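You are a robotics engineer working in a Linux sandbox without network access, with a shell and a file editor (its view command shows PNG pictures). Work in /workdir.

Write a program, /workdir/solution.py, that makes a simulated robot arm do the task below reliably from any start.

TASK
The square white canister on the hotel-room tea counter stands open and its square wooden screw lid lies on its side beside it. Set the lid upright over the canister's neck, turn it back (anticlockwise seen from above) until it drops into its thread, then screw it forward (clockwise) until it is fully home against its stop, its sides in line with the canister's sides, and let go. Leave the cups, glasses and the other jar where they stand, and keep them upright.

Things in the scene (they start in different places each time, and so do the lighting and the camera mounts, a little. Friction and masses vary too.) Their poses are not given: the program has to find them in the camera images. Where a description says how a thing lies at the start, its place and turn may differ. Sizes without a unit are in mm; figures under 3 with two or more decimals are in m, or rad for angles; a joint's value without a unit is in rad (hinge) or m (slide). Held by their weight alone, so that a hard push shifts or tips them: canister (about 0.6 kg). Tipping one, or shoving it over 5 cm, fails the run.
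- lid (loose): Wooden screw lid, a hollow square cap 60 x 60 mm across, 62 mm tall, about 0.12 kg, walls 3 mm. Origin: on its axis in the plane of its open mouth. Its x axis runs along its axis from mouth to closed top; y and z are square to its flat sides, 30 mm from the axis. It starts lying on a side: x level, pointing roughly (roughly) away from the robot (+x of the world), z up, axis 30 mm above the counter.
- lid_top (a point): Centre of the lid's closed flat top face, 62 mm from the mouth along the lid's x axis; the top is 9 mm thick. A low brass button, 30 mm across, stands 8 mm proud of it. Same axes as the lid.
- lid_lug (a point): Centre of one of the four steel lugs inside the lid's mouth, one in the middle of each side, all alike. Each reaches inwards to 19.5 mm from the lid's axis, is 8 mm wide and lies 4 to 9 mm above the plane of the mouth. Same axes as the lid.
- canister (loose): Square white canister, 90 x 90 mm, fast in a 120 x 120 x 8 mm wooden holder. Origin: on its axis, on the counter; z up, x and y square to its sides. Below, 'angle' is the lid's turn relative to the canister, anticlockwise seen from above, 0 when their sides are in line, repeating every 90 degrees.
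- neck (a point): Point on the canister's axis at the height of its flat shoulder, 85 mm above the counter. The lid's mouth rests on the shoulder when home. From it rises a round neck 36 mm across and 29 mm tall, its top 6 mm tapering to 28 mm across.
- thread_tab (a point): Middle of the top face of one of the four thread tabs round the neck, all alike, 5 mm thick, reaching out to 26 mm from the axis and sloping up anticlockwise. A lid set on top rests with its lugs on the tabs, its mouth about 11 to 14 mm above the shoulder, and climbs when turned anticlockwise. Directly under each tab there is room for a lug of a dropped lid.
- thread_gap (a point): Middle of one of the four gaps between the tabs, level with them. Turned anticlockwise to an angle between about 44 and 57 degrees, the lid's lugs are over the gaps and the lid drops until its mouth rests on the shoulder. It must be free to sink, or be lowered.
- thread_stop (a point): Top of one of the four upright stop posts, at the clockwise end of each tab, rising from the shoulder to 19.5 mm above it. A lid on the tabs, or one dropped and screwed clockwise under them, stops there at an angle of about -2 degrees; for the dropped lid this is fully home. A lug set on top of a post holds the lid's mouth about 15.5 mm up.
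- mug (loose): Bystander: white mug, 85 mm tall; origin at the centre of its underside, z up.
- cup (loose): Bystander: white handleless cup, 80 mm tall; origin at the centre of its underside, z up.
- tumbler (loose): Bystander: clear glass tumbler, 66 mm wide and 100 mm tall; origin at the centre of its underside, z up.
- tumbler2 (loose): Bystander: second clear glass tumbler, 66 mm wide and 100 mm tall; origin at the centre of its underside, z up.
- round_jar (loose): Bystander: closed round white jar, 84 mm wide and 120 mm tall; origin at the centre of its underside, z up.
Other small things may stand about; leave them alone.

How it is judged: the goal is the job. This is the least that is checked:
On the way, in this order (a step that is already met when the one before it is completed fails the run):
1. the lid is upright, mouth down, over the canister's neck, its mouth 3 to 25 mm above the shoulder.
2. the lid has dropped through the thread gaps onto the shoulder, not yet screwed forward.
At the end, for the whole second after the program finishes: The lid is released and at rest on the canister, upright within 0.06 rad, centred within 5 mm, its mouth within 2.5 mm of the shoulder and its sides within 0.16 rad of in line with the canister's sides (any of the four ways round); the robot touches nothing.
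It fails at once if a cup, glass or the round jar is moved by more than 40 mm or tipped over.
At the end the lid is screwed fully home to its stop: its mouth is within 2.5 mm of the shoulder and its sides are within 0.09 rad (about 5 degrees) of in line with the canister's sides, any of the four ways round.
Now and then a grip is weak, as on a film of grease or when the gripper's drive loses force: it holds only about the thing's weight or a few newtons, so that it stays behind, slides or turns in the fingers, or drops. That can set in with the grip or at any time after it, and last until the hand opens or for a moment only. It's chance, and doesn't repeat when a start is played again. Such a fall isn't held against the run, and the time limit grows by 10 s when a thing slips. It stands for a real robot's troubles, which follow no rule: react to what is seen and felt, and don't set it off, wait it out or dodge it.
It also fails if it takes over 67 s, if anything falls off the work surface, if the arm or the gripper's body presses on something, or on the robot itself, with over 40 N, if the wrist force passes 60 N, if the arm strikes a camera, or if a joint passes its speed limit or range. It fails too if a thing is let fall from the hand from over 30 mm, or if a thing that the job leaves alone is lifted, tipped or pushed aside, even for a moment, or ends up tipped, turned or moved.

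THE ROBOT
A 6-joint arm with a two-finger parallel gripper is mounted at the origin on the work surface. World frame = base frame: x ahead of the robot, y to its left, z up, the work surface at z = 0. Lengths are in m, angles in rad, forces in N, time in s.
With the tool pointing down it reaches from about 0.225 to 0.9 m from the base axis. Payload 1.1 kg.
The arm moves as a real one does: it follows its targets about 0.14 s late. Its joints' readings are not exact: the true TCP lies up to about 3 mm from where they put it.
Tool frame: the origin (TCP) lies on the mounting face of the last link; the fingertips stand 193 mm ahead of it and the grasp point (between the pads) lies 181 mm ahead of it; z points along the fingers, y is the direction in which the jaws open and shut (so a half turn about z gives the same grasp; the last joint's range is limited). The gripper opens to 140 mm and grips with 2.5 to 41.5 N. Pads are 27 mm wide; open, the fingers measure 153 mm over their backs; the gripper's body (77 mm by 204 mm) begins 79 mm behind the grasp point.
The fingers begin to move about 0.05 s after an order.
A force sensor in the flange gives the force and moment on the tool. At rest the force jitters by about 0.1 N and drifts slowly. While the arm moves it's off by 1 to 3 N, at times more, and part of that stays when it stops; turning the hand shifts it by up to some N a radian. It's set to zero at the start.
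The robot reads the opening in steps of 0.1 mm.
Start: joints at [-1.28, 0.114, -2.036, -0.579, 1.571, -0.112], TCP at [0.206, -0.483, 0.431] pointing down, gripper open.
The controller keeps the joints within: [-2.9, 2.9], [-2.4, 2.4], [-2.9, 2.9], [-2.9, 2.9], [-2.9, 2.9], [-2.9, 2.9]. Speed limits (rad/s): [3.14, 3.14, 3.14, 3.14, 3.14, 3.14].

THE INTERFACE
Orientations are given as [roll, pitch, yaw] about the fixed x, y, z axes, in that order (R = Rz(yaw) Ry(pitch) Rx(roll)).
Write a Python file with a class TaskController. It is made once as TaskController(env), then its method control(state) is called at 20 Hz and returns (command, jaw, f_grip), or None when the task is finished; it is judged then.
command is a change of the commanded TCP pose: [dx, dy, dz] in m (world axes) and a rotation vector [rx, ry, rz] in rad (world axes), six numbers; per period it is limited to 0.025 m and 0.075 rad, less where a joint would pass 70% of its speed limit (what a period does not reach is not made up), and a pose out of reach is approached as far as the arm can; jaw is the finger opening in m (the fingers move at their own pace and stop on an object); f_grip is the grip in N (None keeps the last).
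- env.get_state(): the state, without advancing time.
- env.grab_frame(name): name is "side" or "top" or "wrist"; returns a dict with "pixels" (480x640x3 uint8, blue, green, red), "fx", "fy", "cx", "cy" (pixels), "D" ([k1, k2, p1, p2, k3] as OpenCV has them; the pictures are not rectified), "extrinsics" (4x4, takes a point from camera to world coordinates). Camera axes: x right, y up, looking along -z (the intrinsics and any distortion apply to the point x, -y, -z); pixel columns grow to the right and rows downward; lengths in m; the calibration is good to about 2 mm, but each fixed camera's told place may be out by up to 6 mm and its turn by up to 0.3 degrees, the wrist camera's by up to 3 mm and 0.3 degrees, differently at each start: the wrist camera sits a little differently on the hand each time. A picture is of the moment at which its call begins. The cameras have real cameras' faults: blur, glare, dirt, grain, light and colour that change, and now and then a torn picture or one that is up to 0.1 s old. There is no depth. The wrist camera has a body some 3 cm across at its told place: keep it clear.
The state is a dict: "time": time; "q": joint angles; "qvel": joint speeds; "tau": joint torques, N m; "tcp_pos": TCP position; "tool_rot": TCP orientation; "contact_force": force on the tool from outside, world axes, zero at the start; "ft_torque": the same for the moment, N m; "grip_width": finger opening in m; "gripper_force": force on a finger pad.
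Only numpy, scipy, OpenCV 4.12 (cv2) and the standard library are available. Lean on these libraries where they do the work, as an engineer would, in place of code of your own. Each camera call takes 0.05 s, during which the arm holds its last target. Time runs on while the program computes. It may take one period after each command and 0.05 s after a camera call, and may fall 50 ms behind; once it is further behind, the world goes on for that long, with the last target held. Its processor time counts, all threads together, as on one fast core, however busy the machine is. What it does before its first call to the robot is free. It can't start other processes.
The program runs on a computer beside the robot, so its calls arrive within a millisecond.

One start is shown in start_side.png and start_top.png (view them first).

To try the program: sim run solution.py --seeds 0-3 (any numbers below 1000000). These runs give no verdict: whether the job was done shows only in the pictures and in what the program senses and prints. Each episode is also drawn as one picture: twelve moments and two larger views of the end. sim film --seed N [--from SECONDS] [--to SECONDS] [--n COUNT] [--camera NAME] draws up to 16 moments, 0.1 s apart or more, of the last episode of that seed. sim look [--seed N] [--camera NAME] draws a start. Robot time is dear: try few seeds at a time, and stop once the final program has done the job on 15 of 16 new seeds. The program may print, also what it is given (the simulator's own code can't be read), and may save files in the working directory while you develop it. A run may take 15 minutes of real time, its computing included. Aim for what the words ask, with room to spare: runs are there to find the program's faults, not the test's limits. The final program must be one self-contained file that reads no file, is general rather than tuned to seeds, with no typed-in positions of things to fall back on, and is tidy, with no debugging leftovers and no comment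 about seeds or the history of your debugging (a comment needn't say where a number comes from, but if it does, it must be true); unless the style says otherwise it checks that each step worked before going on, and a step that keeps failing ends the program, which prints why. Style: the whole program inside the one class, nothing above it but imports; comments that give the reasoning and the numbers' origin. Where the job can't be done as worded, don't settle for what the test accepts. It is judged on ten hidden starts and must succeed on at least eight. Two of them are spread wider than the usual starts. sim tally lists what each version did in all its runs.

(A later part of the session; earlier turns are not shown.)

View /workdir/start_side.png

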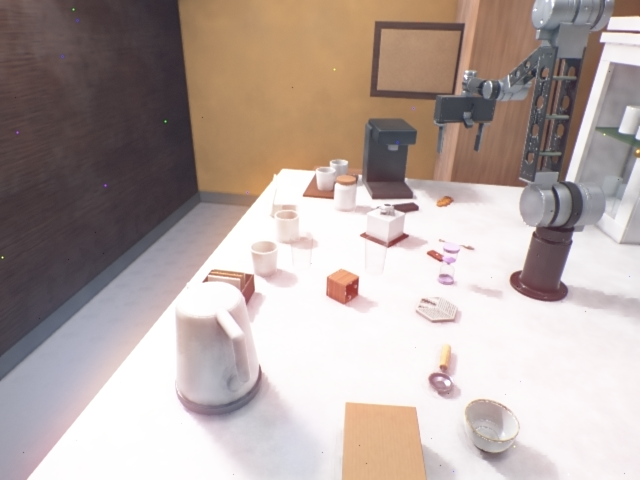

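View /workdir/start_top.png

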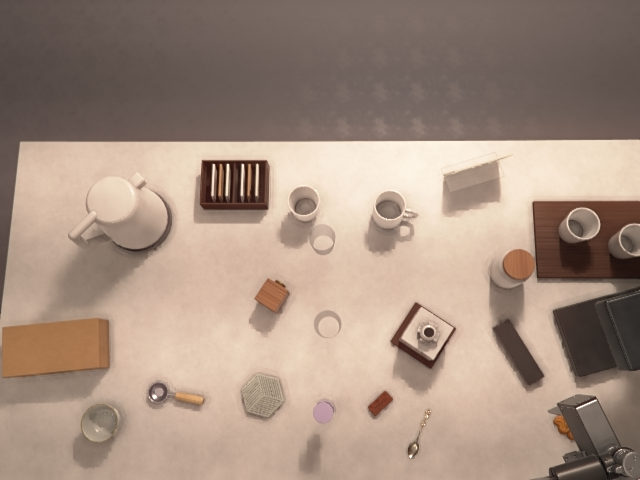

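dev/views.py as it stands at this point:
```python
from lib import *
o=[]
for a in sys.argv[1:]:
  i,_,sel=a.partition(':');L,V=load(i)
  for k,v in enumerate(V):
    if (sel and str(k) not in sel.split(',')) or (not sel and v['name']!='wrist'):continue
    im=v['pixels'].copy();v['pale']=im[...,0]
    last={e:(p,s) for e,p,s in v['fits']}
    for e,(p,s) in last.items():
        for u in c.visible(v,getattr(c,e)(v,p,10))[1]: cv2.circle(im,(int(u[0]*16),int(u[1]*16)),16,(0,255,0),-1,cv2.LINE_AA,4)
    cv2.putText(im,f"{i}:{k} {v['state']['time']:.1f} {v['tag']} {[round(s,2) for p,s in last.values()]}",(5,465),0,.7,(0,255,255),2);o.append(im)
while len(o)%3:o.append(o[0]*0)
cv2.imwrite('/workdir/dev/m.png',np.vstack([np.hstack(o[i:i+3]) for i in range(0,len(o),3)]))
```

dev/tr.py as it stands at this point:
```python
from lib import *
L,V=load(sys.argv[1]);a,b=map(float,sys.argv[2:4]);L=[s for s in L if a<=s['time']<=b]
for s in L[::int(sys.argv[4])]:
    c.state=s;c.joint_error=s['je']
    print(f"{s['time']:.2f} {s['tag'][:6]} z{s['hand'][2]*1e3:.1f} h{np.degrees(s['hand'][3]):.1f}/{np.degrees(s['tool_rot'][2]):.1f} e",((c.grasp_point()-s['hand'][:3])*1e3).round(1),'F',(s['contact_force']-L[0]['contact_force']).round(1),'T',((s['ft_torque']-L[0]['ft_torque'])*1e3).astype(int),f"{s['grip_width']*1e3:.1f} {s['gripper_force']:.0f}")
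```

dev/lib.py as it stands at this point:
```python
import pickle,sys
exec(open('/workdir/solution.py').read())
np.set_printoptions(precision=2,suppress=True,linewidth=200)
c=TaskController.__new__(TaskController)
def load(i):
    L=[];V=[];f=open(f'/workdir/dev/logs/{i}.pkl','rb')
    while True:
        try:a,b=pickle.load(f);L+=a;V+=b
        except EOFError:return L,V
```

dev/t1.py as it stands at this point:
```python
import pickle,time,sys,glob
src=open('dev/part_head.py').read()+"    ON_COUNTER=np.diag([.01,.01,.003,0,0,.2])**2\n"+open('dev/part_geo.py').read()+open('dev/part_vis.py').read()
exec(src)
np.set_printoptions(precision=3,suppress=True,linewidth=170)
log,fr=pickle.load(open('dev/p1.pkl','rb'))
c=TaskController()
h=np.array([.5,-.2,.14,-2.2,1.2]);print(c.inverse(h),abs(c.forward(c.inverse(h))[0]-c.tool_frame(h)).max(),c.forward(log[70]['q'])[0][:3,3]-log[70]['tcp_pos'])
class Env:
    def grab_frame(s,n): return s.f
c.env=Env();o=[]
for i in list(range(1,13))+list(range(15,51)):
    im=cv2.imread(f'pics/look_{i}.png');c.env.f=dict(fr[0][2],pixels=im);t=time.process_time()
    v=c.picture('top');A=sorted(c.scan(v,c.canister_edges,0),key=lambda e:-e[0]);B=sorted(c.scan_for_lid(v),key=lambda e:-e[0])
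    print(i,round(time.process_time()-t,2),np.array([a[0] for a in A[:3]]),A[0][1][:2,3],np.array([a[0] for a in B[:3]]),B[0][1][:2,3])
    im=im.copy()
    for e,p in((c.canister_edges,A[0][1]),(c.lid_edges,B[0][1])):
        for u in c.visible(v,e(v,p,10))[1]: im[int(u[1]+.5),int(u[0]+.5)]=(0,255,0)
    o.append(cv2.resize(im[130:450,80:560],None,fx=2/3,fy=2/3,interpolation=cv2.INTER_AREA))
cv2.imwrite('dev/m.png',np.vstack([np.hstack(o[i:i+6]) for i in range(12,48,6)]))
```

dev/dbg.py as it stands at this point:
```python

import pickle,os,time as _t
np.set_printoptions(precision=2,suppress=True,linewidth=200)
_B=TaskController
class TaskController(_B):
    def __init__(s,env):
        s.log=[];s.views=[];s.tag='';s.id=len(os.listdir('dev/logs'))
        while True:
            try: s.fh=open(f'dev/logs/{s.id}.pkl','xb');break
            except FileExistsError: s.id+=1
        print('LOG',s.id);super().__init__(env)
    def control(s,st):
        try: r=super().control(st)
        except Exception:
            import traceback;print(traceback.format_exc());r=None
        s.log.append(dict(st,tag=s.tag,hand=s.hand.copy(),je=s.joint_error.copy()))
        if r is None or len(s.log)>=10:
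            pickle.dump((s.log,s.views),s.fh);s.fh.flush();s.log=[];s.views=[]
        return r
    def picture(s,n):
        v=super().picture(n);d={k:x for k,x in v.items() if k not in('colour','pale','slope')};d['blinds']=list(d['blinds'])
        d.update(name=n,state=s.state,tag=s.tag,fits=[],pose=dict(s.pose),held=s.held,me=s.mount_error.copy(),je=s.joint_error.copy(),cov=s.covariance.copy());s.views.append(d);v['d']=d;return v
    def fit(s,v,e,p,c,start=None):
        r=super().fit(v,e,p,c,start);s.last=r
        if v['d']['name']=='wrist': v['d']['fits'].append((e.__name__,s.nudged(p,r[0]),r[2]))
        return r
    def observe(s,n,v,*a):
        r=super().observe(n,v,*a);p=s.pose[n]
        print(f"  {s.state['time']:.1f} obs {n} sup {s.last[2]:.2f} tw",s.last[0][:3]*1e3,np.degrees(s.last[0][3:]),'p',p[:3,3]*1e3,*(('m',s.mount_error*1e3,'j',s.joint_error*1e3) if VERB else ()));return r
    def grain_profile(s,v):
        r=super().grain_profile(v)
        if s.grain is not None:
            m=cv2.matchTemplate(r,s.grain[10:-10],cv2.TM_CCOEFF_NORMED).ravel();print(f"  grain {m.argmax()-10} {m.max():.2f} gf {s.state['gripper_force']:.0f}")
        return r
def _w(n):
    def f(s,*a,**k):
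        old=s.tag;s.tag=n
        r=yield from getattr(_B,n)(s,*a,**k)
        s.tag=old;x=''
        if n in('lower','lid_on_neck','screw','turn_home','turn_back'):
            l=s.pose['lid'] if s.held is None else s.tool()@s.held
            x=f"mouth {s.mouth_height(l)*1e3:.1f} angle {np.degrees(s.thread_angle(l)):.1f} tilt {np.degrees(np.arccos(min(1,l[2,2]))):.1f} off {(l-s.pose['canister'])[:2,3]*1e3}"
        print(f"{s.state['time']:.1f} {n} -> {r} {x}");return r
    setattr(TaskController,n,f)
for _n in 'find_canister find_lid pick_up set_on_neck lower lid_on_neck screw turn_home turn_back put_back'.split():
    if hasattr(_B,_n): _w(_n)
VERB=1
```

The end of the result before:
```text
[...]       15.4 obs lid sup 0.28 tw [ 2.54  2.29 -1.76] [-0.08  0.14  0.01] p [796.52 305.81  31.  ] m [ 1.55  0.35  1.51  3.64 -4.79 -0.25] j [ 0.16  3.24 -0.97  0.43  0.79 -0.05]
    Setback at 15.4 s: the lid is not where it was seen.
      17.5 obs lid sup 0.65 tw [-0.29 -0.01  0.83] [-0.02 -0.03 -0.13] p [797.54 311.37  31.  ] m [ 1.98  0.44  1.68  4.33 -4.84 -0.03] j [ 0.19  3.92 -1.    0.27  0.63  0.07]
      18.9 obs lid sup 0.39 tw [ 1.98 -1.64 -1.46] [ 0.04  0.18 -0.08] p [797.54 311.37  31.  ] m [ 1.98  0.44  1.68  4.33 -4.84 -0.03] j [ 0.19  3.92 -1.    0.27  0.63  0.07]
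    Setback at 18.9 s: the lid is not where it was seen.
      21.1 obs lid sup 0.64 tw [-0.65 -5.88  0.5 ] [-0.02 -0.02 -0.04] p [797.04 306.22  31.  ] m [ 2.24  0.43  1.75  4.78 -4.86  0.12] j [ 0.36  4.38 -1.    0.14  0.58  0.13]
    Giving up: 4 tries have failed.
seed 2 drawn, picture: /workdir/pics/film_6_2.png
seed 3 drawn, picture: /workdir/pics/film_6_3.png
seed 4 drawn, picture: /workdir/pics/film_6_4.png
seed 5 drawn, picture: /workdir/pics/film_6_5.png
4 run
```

```bash
cd /workdir; sed -i 's/mouth_height(l)/mouth_height()/; s/thread_angle(l)/thread_angle()/' dev/dbg.py; python3 dev/views.py 1:0,3,4 3:4,5,7,8 2:2,5,8 4:5,8; python3 dev/tr.py 3 11 17 6
```

View /workdir/dev/m.png

```text
11.07 pick_u z36.0 h-14.4/-14.3 e [ 0.3 -0.   0.7] F [0. 0. 0.] T [0 0 0] 82.0 0
11.37 pick_u z36.0 h-14.4/-14.3 e [ 0.3 -0.1  0.5] F [-0.7 -0.1  0.3] T [-29  59  -1] 59.9 35
11.82 pick_u z51.0 h-14.4/-14.3 e [ -1.2   0.6 -11.4] F [ 0.4 -0.8 -2.3] T [ -34 -103    0] 59.9 35
12.12 pick_u z51.0 h-14.4/-14.3 e [0.1 0.  0.2] F [ 0.4 -0.5 -2.2] T [ -21 -116   13] 59.9 35
12.57 pick_u z86.1 h-14.4/-14.3 e [ -0.6   0.4 -31.5] F [-0.4 -0.6 -3. ] T [ -39 -122    2] 59.9 35
12.87 pick_u z184.0 h-14.4/-14.3 e [  0.1   0.  -57. ] F [ 0.3  0.9 -2.4] T [-19 -95  -6] 59.9 35
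13.17 set_on z200.0 h-14.3/-14.3 e [ 1.6 -0.8 -1.9] F [ 0.5 -0.5 -0.9] T [-17 -49   8] 59.9 35
13.47 set_on z199.2 h-7.8/-13.2 e [  7.4 -20.9  -0.1] F [ 1.  -1.9 -1.6] T [ -92 -125   30] 59.9 35
13.77 set_on z197.5 h7.2/-2.1 e [ 13.1 -35.1   0.8] F [-1.1 -1.4 -2.1] T [37 69 16] 59.9 35
14.07 set_on z195.7 h22.4/12.9 e [ 13.  -34.9   1.1] F [ 2.7  1.4 -2.3] T [ 42 272  22] 59.9 35
14.37 set_on z193.9 h37.7/28.2 e [ 13.  -34.1   1. ] F [ 1.1 -0.7 -0.8] T [-74 458  14] 59.9 35
14.67 set_on z192.2 h52.9/43.7 e [ 12.8 -33.6   1.6] F [ 1.   0.2 -1. ] T [-289  582  -20] 59.9 35
14.97 set_on z190.4 h68.0/59.2 e [ 12.6 -33.4   1.5] F [ 0.6  0.8 -2. ] T [-526  552  -58] 59.9 35
15.27 set_on z188.9 h80.6/73.5 e [  8.4 -26.5  -0.7] F [ 1.9 -0.3 -0.8] T [-746  460  -97] 59.9 35
15.57 set_on z188.5 h84.2/83.2 e [ 1.6 -6.  -0.1] F [ 1.9 -0.2 -1.8] T [-832  334 -126] 59.9 35
15.87 set_on z188.5 h84.2/84.9 e [-0.3 -0.4  0.3] F [ 2.1  0.  -1.2] T [-831  328 -137] 59.9 35
16.47 put_ba z188.5 h83.9/85.2 e [-0.5  1.4  0.7] F [ 1.5  0.1 -1.4] T [-839  330 -132] 59.9 35
16.77 put_ba z188.5 h78.0/83.6 e [-4.9 16.5  1.8] F [ 2.9  1.2 -2. ] T [-818  354 -121] 59.9 35
```

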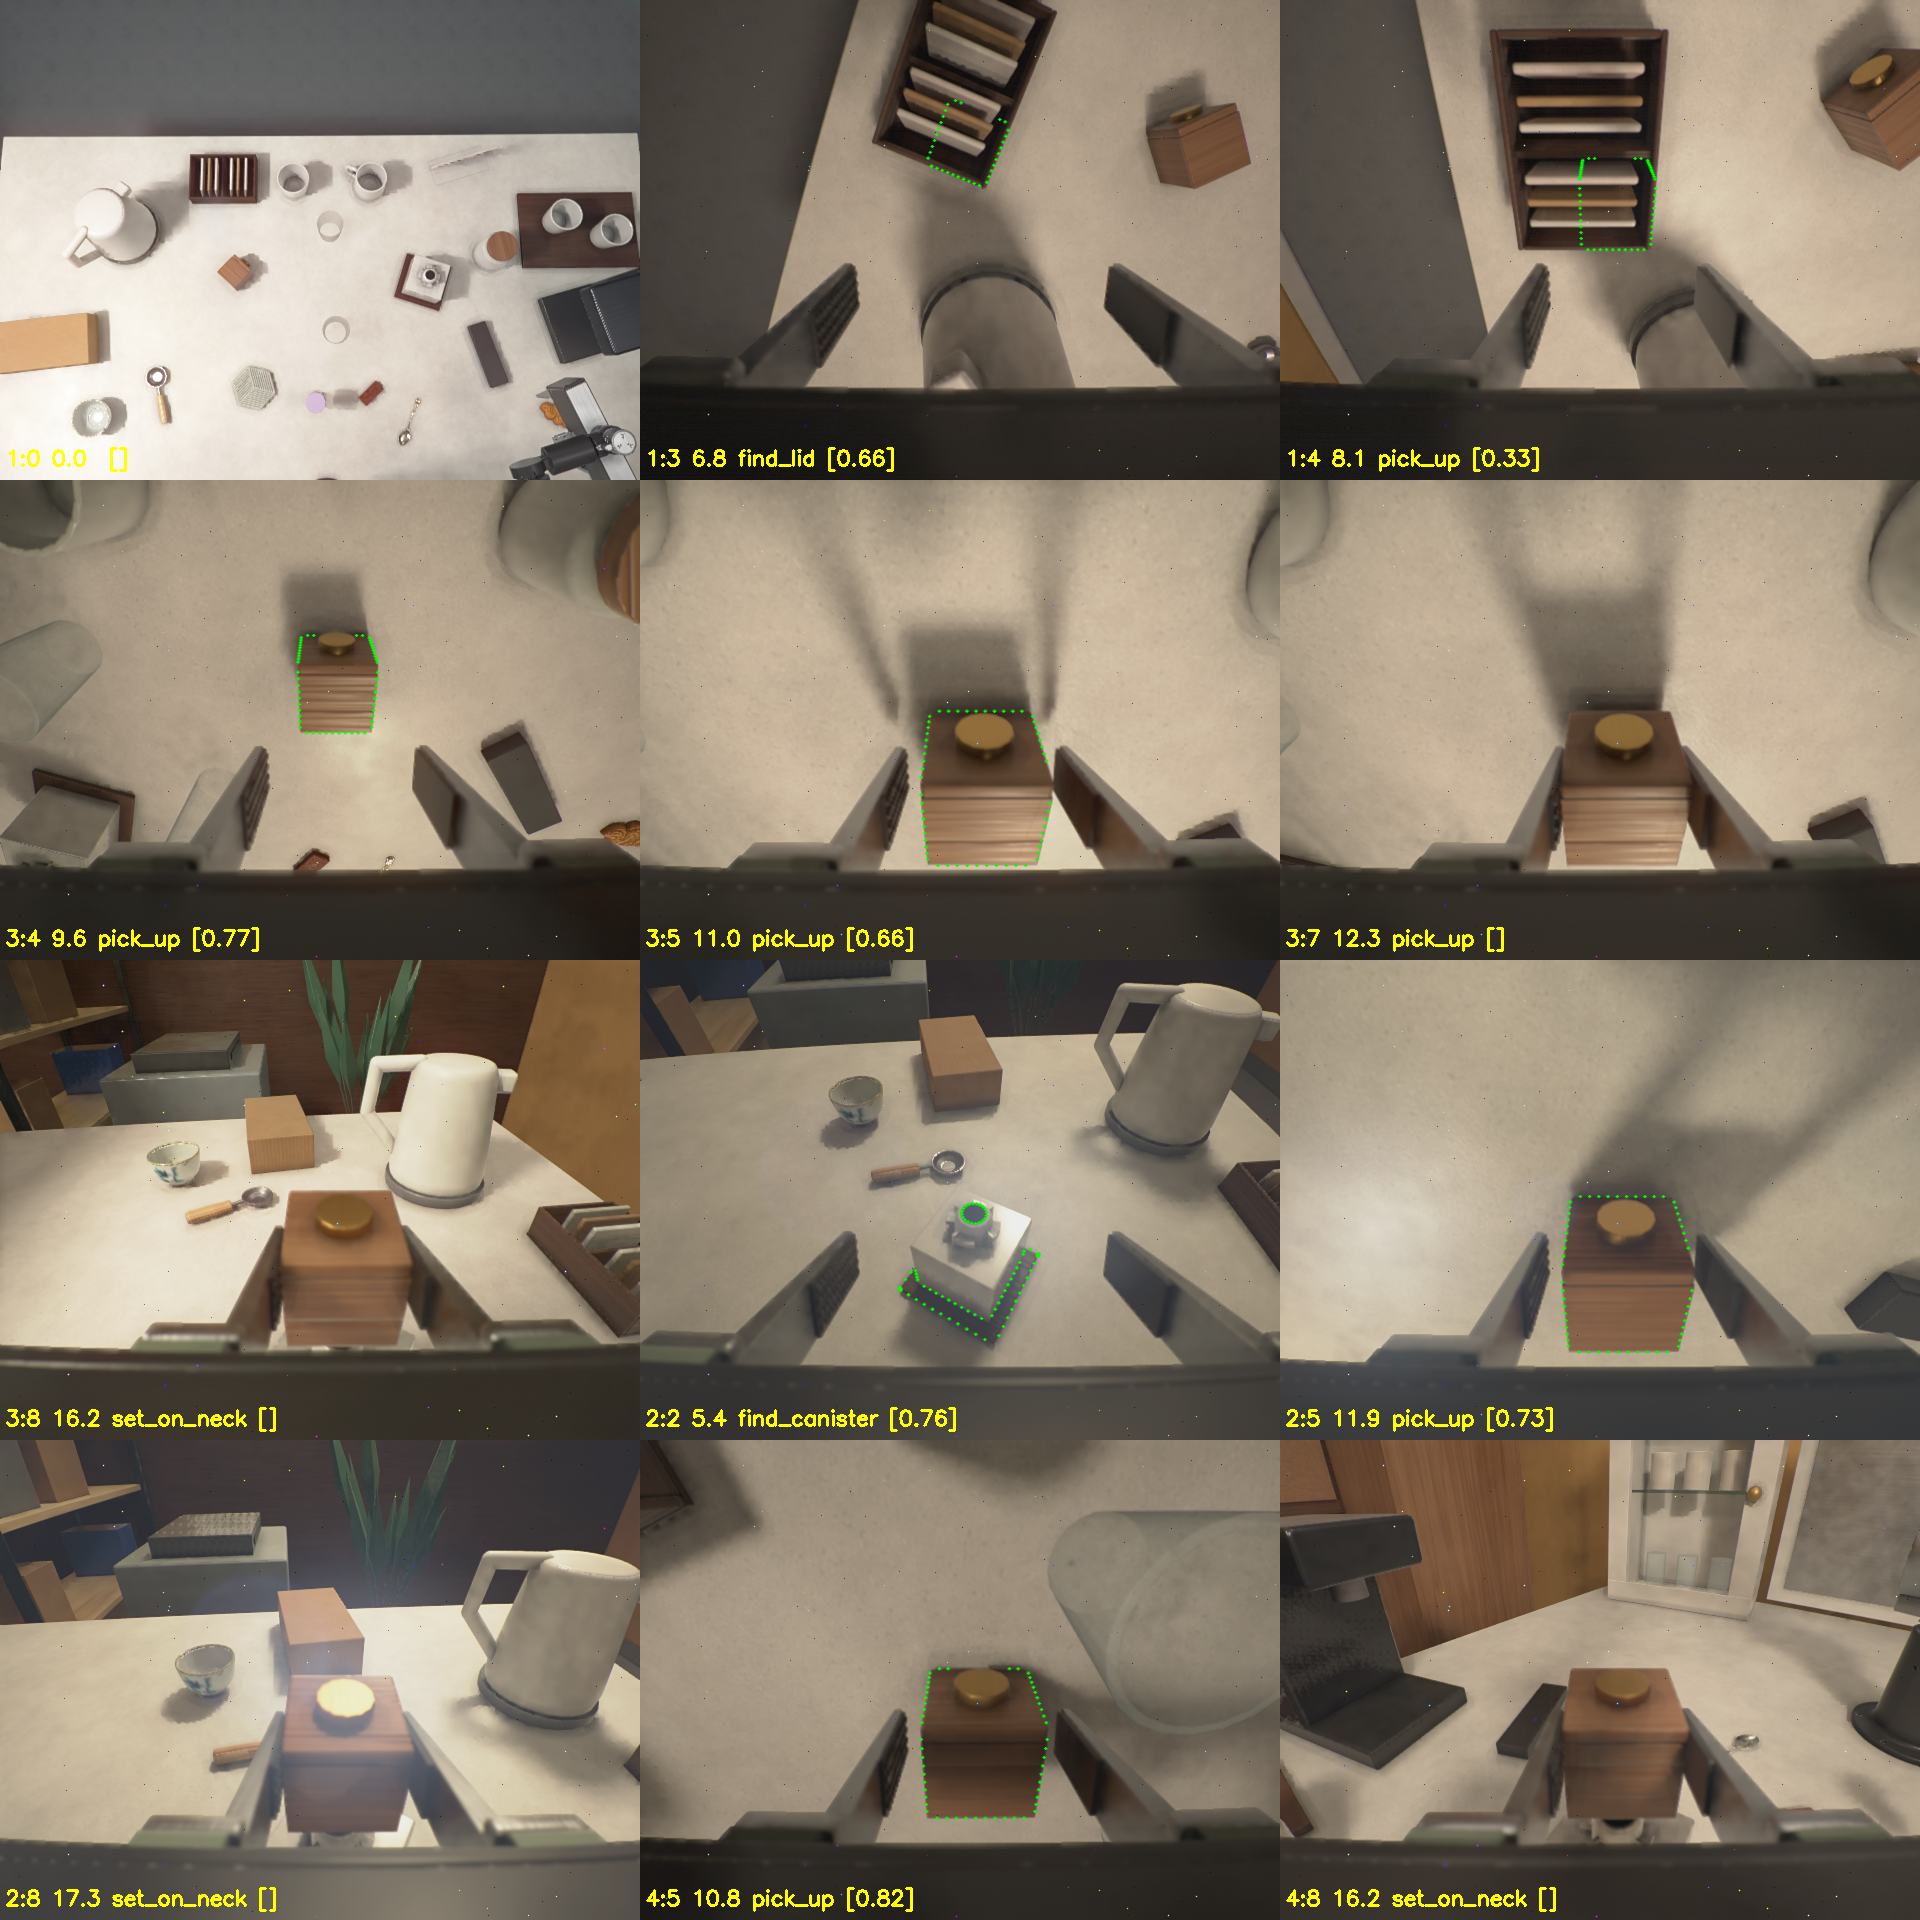

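```bash
cd /workdir; grep -c "mouth_height(l)" dev/dbg.py; cat >> dev/lib.py <<'E'
class Env:
    def grab_frame(s,n): return s.f
c.env=Env()
def revive(v):
    c.env.f=v;w=c.picture('top');w['blinds']=v.get('blinds',[])
    if v.get('name')=='wrist':
        soft=cv2.GaussianBlur(w['colour']@np.float32([.5,.5,-.5]),(0,0),2.)
        du,dv=(cv2.Sobel(soft,-1,*o,scale=.25) for o in((1,0),(0,1)));z=np.hypot(du,dv)+.015;w['slope']=np.dstack([du/z,dv/z])
        c.state=v['state'];c.joint_error=v['je'].copy();c.mount_error=v['me'].copy();c.covariance=v['cov'].copy();c.pose=dict(v['pose']);c.held=v['held']
        c.edges={"canister": c.canister_edges, "lid": c.lid_edges}
    return w
E
cat > dev/t2.py <<'E'
from lib import *
for lean in (66,70,73):
 for r,az in((.4,.3),(.4,-.3),(.65,.3),(.65,-.3)):
  ok=[];
  for rel in range(30,180):
    h=[r*np.cos(az),r*np.sin(az),.135,az+np.sign(az)*np.radians(rel),np.radians(lean)]
    if c.reachable(h) and c.forward(c.inverse(h))[1][3][0][2]>.15: ok.append(rel)
  print(lean,r,az,ok[0],ok[-1],len(ok))
for i in (0,2,3,4):
  L,V=load(i)
  for k,v in enumerate(V):
    if v['held'] is not None and v['tag'] in('pick_up','set_on_neck'):
        w=revive(v);lid=c.tool()@c.held;E=w['extrinsics']
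        st=c.search(w,c.lid_edges,[lid],np.arange(-.012,.0121,.0005)[:,None]*E[:3,1])
        tw,_,s=c.fit(w,c.lid_edges,lid,np.diag([.003]*3+[0]*3)**2,*st)
        print(i,k,v['tag'],np.diff(c.project(w,np.array([lid[:3,3],lid[:3,3]+tw[:3]])),axis=0),tw[:3]@E[:3,:3]*1e3,round(s,2))
    if k in(4,5):
        w=revive(v);p=v['fits'][-1][1];P,px,n,_=c.visible(dict(w,blinds=[]),c.box_outline(w,p,c.LID,20));t=np.arange(-4,4.1,.25)
        pr=c.sample(w['pale'],px[:,None]+n[:,None]*t[:,None]).reshape(-1,20,len(t)).mean(1);d=pr[:,4:]-pr[:,:-4]
        print('   edges',i,k,[(tuple(int(x) for x in(c.to_local(p,P[20*j:20*j+20]).mean(0)/.03).round()),float(t[2+d[j].argmax()]),round(float(d[j].max()),3)) for j in range(len(d))])
E
python3 dev/t2.py
cat > dev/t1.py <<'E'
from lib import *
log,fr=pickle.load(open('dev/p1.pkl','rb'))
for i in list(range(1,13))+list(range(15,51)):
    v=revive(dict(fr[0][2],pixels=cv2.imread(f'pics/look_{i}.png')));out=[]
    for p in c.scan(v,c.lid_edges,.03):
        g=c.grid(.06,.006);r=abs(g).max(1);red=c.redness(v,c.to_world(p,g+[0,0,.03]))
        ins=red[r<.025];ring=c.to_world(p,g[r>.05]);o=c.redness(v,ring)
        m=np.median(ins);out.append((c.fit(v,c.lid_edges,p,c.ON_COUNTER)[2],m,np.mean(ins>max(.06,.5*m)),np.mean(o<.5*m)))
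    out=np.array(out);sc=out[:,0]*out[:,2]**2*out[:,3];k=np.argsort(-sc);print(i,k[0],sc[k[:3]],out[k[0]],out[k[1]])
E
python3 dev/t1.py
```

```text
0
66 0.4 0.3 38 118 81
66 0.4 -0.3 56 136 81
66 0.65 0.3 53 128 76
66 0.65 -0.3 64 139 76
70 0.4 0.3 40 110 71
70 0.4 -0.3 60 128 69
70 0.65 0.3 58 122 65
70 0.65 -0.3 68 133 66
73 0.4 0.3 42 104 63
73 0.4 -0.3 62 122 61
73 0.65 0.3 60 116 57
73 0.65 -0.3 71 127 57
   edges 0 4 [((0, -1, 1), -0.75, 0.089), ((0, 1, 1), -0.5, 0.104), ((-1, 0, -1), -0.25, 0.086), ((1, 0, 1), -0.25, 0.013), ((-1, -1, 0), 0.25, 0.104), ((-1, 1, 0), 0.0, 0.105)]
   edges 0 5 [((0, -1, 1), -0.75, 0.083), ((0, 1, 1), -0.5, 0.104), ((-1, 0, -1), -0.5, 0.085), ((1, 0, 1), -0.5, 0.023), ((-1, -1, 0), 1.0, 0.102), ((-1, 1, 0), 0.25, 0.107)]
0 6 pick_up [[-0.37  0.48]] [-0.13 -0.58 -1.44] 0.79
0 7 pick_up [[-0.36  0.46]] [-0.14 -0.55 -1.36] 0.78
0 8 set_on_neck [[-0.21 -0.16]] [-0.13  0.11  0.09] 0.86
   edges 2 4 [((0, -1, 1), -0.75, 0.043), ((0, 1, 1), -0.5, 0.091), ((-1, 0, -1), -0.5, 0.102), ((1, 0, 1), 0.5, 0.02), ((-1, -1, 0), 0.5, 0.089), ((-1, 1, 0), 0.25, 0.101)]
   edges 2 5 [((0, -1, 1), -0.5, 0.035), ((0, 1, 1), -0.5, 0.074), ((-1, 0, -1), -0.25, 0.086), ((1, 0, 1), -0.5, 0.02), ((-1, -1, 0), 1.25, 0.093), ((-1, 1, 0), 0.25, 0.099)]
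2 6 pick_up [[-0.67  0.92]] [-0.33 -0.68 -0.77] 0.79
2 7 pick_up [[-0.79  0.98]] [-0.4  -0.7  -0.72] 0.78
2 8 set_on_neck [[-0.8  0.5]] [-0.48 -0.2   0.37] 0.68
2 9 set_on_neck [[-0.74  0.39]] [-0.42 -0.22  0.02] 0.83
   edges 3 4 [((0, -1, 1), -0.5, 0.11), ((0, 1, 1), -1.0, 0.028), ((-1, 0, -1), -0.75, 0.114), ((1, 0, 1), 3.5, 0.018), ((-1, -1, 0), 0.5, 0.105), ((-1, 1, 0), 0.0, 0.105)]
   edges 3 5 [((0, -1, 1), -0.5, 0.104), ((0, 1, 1), -0.25, 0.044), ((-1, 0, -1), -0.5, 0.086), ((1, 0, 1), 0.0, 0.013), ((-1, -1, 0), 1.75, 0.092), ((-1, 1, 0), 0.5, 0.109)]
3 6 pick_up [[-0.03  0.24]] [ 0.05 -0.34 -1.04] 0.56
3 7 pick_up [[ 0.08 -0.07]] [ 0.07 -0.05 -0.47] 0.54
3 8 set_on_neck [[-0.17 -0.38]] [-0.14  0.34  0.63] 0.8
   edges 4 4 [((0, -1, 1), -2.0, 0.018), ((0, 1, 1), -0.25, 0.077), ((-1, 0, -1), 0.0, 0.119), ((1, 0, 1), 3.0, 0.052), ((-1, -1, 0), 0.0, 0.053), ((-1, 1, 0), 0.5, 0.116)]
   edges 4 5 [((0, -1, 1), -2.0, 0.021), ((0, 1, 1), -0.5, 0.077), ((-1, 0, -1), -0.25, 0.106), ((1, 0, 1), -0.25, 0.055), ((-1, -1, 0), 0.5, 0.092), ((-1, 1, 0), 0.25, 0.122)]
4 6 pick_up [[1.16 0.81]] [ 0.72 -0.56 -0.5 ] 0.81
4 7 pick_up [[0.87 0.96]] [ 0.57 -0.72 -0.89] 0.64
4 8 set_on_neck [[0.66 0.39]] [ 0.39 -0.23 -0.02] 0.76
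4 9 set_on_neck [[0.48 0.27]] [ 0.31 -0.23 -0.44] 0.82
1 0 [0.88 0.56 0.33] [0.88 0.44 1.   1.  ] [0.6  0.4  0.96 1.  ]
2 0 [0.92 0.37 0.25] [0.92 0.49 1.   1.  ] [0.51 0.48 0.96 0.78]
3 0 [0.76 0.39 0.38] [0.76 0.46 1.   1.  ] [0.54 0.35 0.96 0.78]
4 0 [0.82 0.46 0.43] [0.82 0.42 1.   1.  ] [0.5  0.35 0.96 1.  ]
5 0 [0.65 0.38 0.37] [0.65 0.37 1.   1.  ] [0.47 0.3  0.99 0.82]
6 0 [0.92 0.48 0.35] [0.92 0.43 1.   1.  ] [0.52 0.43 0.96 1.  ]
7 0 [0.89 0.37 0.37] [0.89 0.41 1.   1.  ] [0.47 0.43 0.99 0.81]
8 0 [0.74 0.3  0.28] [0.74 0.46 1.   1.  ] [0.45 0.88 1.   0.68]
9 0 [0.75 0.55 0.5 ] [0.76 0.34 1.   0.98] [0.69 0.13 0.98 0.84]
10 0 [0.9  0.55 0.25] [0.9  0.44 1.   1.  ] [0.59 0.46 0.96 1.  ]
11 0 [0.72 0.3  0.21] [0.74 0.07 0.99 1.  ] [0.51 0.23 1.   0.58]
12 0 [0.93 0.46 0.39] [0.93 0.49 1.   1.  ] [0.67 0.07 0.93 0.8 ]
15 0 [0.73 0.49 0.16] [0.73 0.3  1.   1.  ] [0.53 0.36 0.96 1.  ]
16 0 [0.88 0.57 0.  ] [0.88 0.33 1.   1.  ] [0.58 0.24 0.99 1.  ]
17 0 [0.76 0.54 0.37] [0.76 0.37 1.   1.  ] [0.56 0.28 0.99 1.  ]
18 0 [0.84 0.37 0.32] [0.84 0.47 1.   1.  ] [0.5  0.45 1.   0.74]
19 0 [0.77 0.52 0.3 ] [0.88 0.16 0.94 1.  ] [0.55 0.42 0.98 1.  ]
20 0 [0.92 0.35 0.31] [0.92 0.39 1.   1.  ] [0.42 0.12 0.98 0.87]
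21 0 [0.85 0.61 0.33] [0.85 0.39 1.   1.  ] [0.66 0.35 0.96 1.  ]
22 0 [0.92 0.37 0.33] [0.92 0.38 1.   1.  ] [0.47 0.25 1.   0.79]
23 0 [0.86 0.4  0.4 ] [0.86 0.42 1.   1.  ] [0.53 0.41 0.99 0.78]
24 0 [0.93 0.34 0.14] [0.93 0.34 1.   1.  ] [0.49 0.42 0.96 0.74]
25 0 [0.94 0.58 0.45] [0.97 0.36 1.   0.97] [0.63 0.34 0.96 0.98]
26 0 [0.66 0.26 0.23] [0.66 0.42 1.   1.  ] [0.6  0.48 0.8  0.66]
27 0 [0.62 0.51 0.27] [0.62 0.26 1.   1.  ] [0.55 0.21 0.96 1.  ]
28 0 [0.93 0.52 0.29] [0.93 0.39 1.   1.  ] [0.59 0.39 0.96 0.95]
29 0 [0.9  0.38 0.3 ] [0.9  0.43 1.   1.  ] [0.58 0.41 0.98 0.7 ]
30 1 [0.8  0.6  0.25] [0.8 0.4 1.  1. ] [0.63 0.29 0.98 1.  ]
31 0 [0.93 0.48 0.25] [0.93 0.46 1.   1.  ] [0.5  0.46 0.98 1.  ]
32 0 [0.95 0.57 0.27] [0.95 0.46 1.   1.  ] [0.66 0.43 0.96 0.94]
33 0 [0.86 0.37 0.25] [0.86 0.4  1.   1.  ] [0.51 0.39 0.95 0.81]
34 0 [0.72 0.52 0.31] [0.72 0.15 1.   1.  ] [0.55 0.4  0.98 1.  ]
35 0 [0.92 0.56 0.31] [0.92 0.45 1.   1.  ] [0.57 0.46 0.99 1.  ]
36 0 [0.82 0.58 0.19] [0.82 0.42 1.   1.  ] [0.62 0.41 0.98 0.99]
37 0 [0.78 0.52 0.28] [0.78 0.41 1.   1.  ] [0.57 0.4  0.96 0.97]
38 0 [0.89 0.56 0.38] [0.89 0.33 1.   1.  ] [0.6  0.39 0.96 1.  ]
39 0 [0.79 0.53 0.47] [0.9  0.47 1.   0.88] [0.56 0.53 0.98 1.  ]
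40 0 [0.89 0.37 0.36] [0.89 0.43 1.   1.  ] [0.51 0.39 1.   0.73]
41 0 [0.89 0.56 0.4 ] [0.89 0.38 1.   1.  ] [0.57 0.26 0.99 1.  ]
42 0 [0.85 0.37 0.28] [0.85 0.37 1.   1.  ] [0.55 0.44 0.99 0.69]
43 0 [0.78 0.59 0.3 ] [0.78 0.12 1.   1.  ] [0.6  0.23 0.99 1.  ]
44 0 [0.89 0.62 0.13] [0.89 0.41 1.   1.  ] [0.64 0.36 0.99 0.99]
45 0 [0.93 0.53 0.28] [0.93 0.41 1.   1.  ] [0.57 0.43 0.96 1.  ]
46 0 [0.83 0.46 0.07] [0.83 0.36 1.   1.  ] [0.61 0.36 0.96 0.81]
47 0 [0.92 0.49 0.26] [0.92 0.41 1.   1.  ] [0.52 0.43 0.98 1.  ]
48 0 [0.74 0.48 0.34] [0.74 0.43 1.   1.  ] [0.52 0.39 0.96 1.  ]
49 0 [0.89 0.55 0.43] [0.89 0.44 1.   1.  ] [0.65 0.1  0.98 0.89]
50 0 [0.75 0.44 0.39] [0.75 0.49 1.   1.  ] [0.51 0.1  1.   0.86]
```

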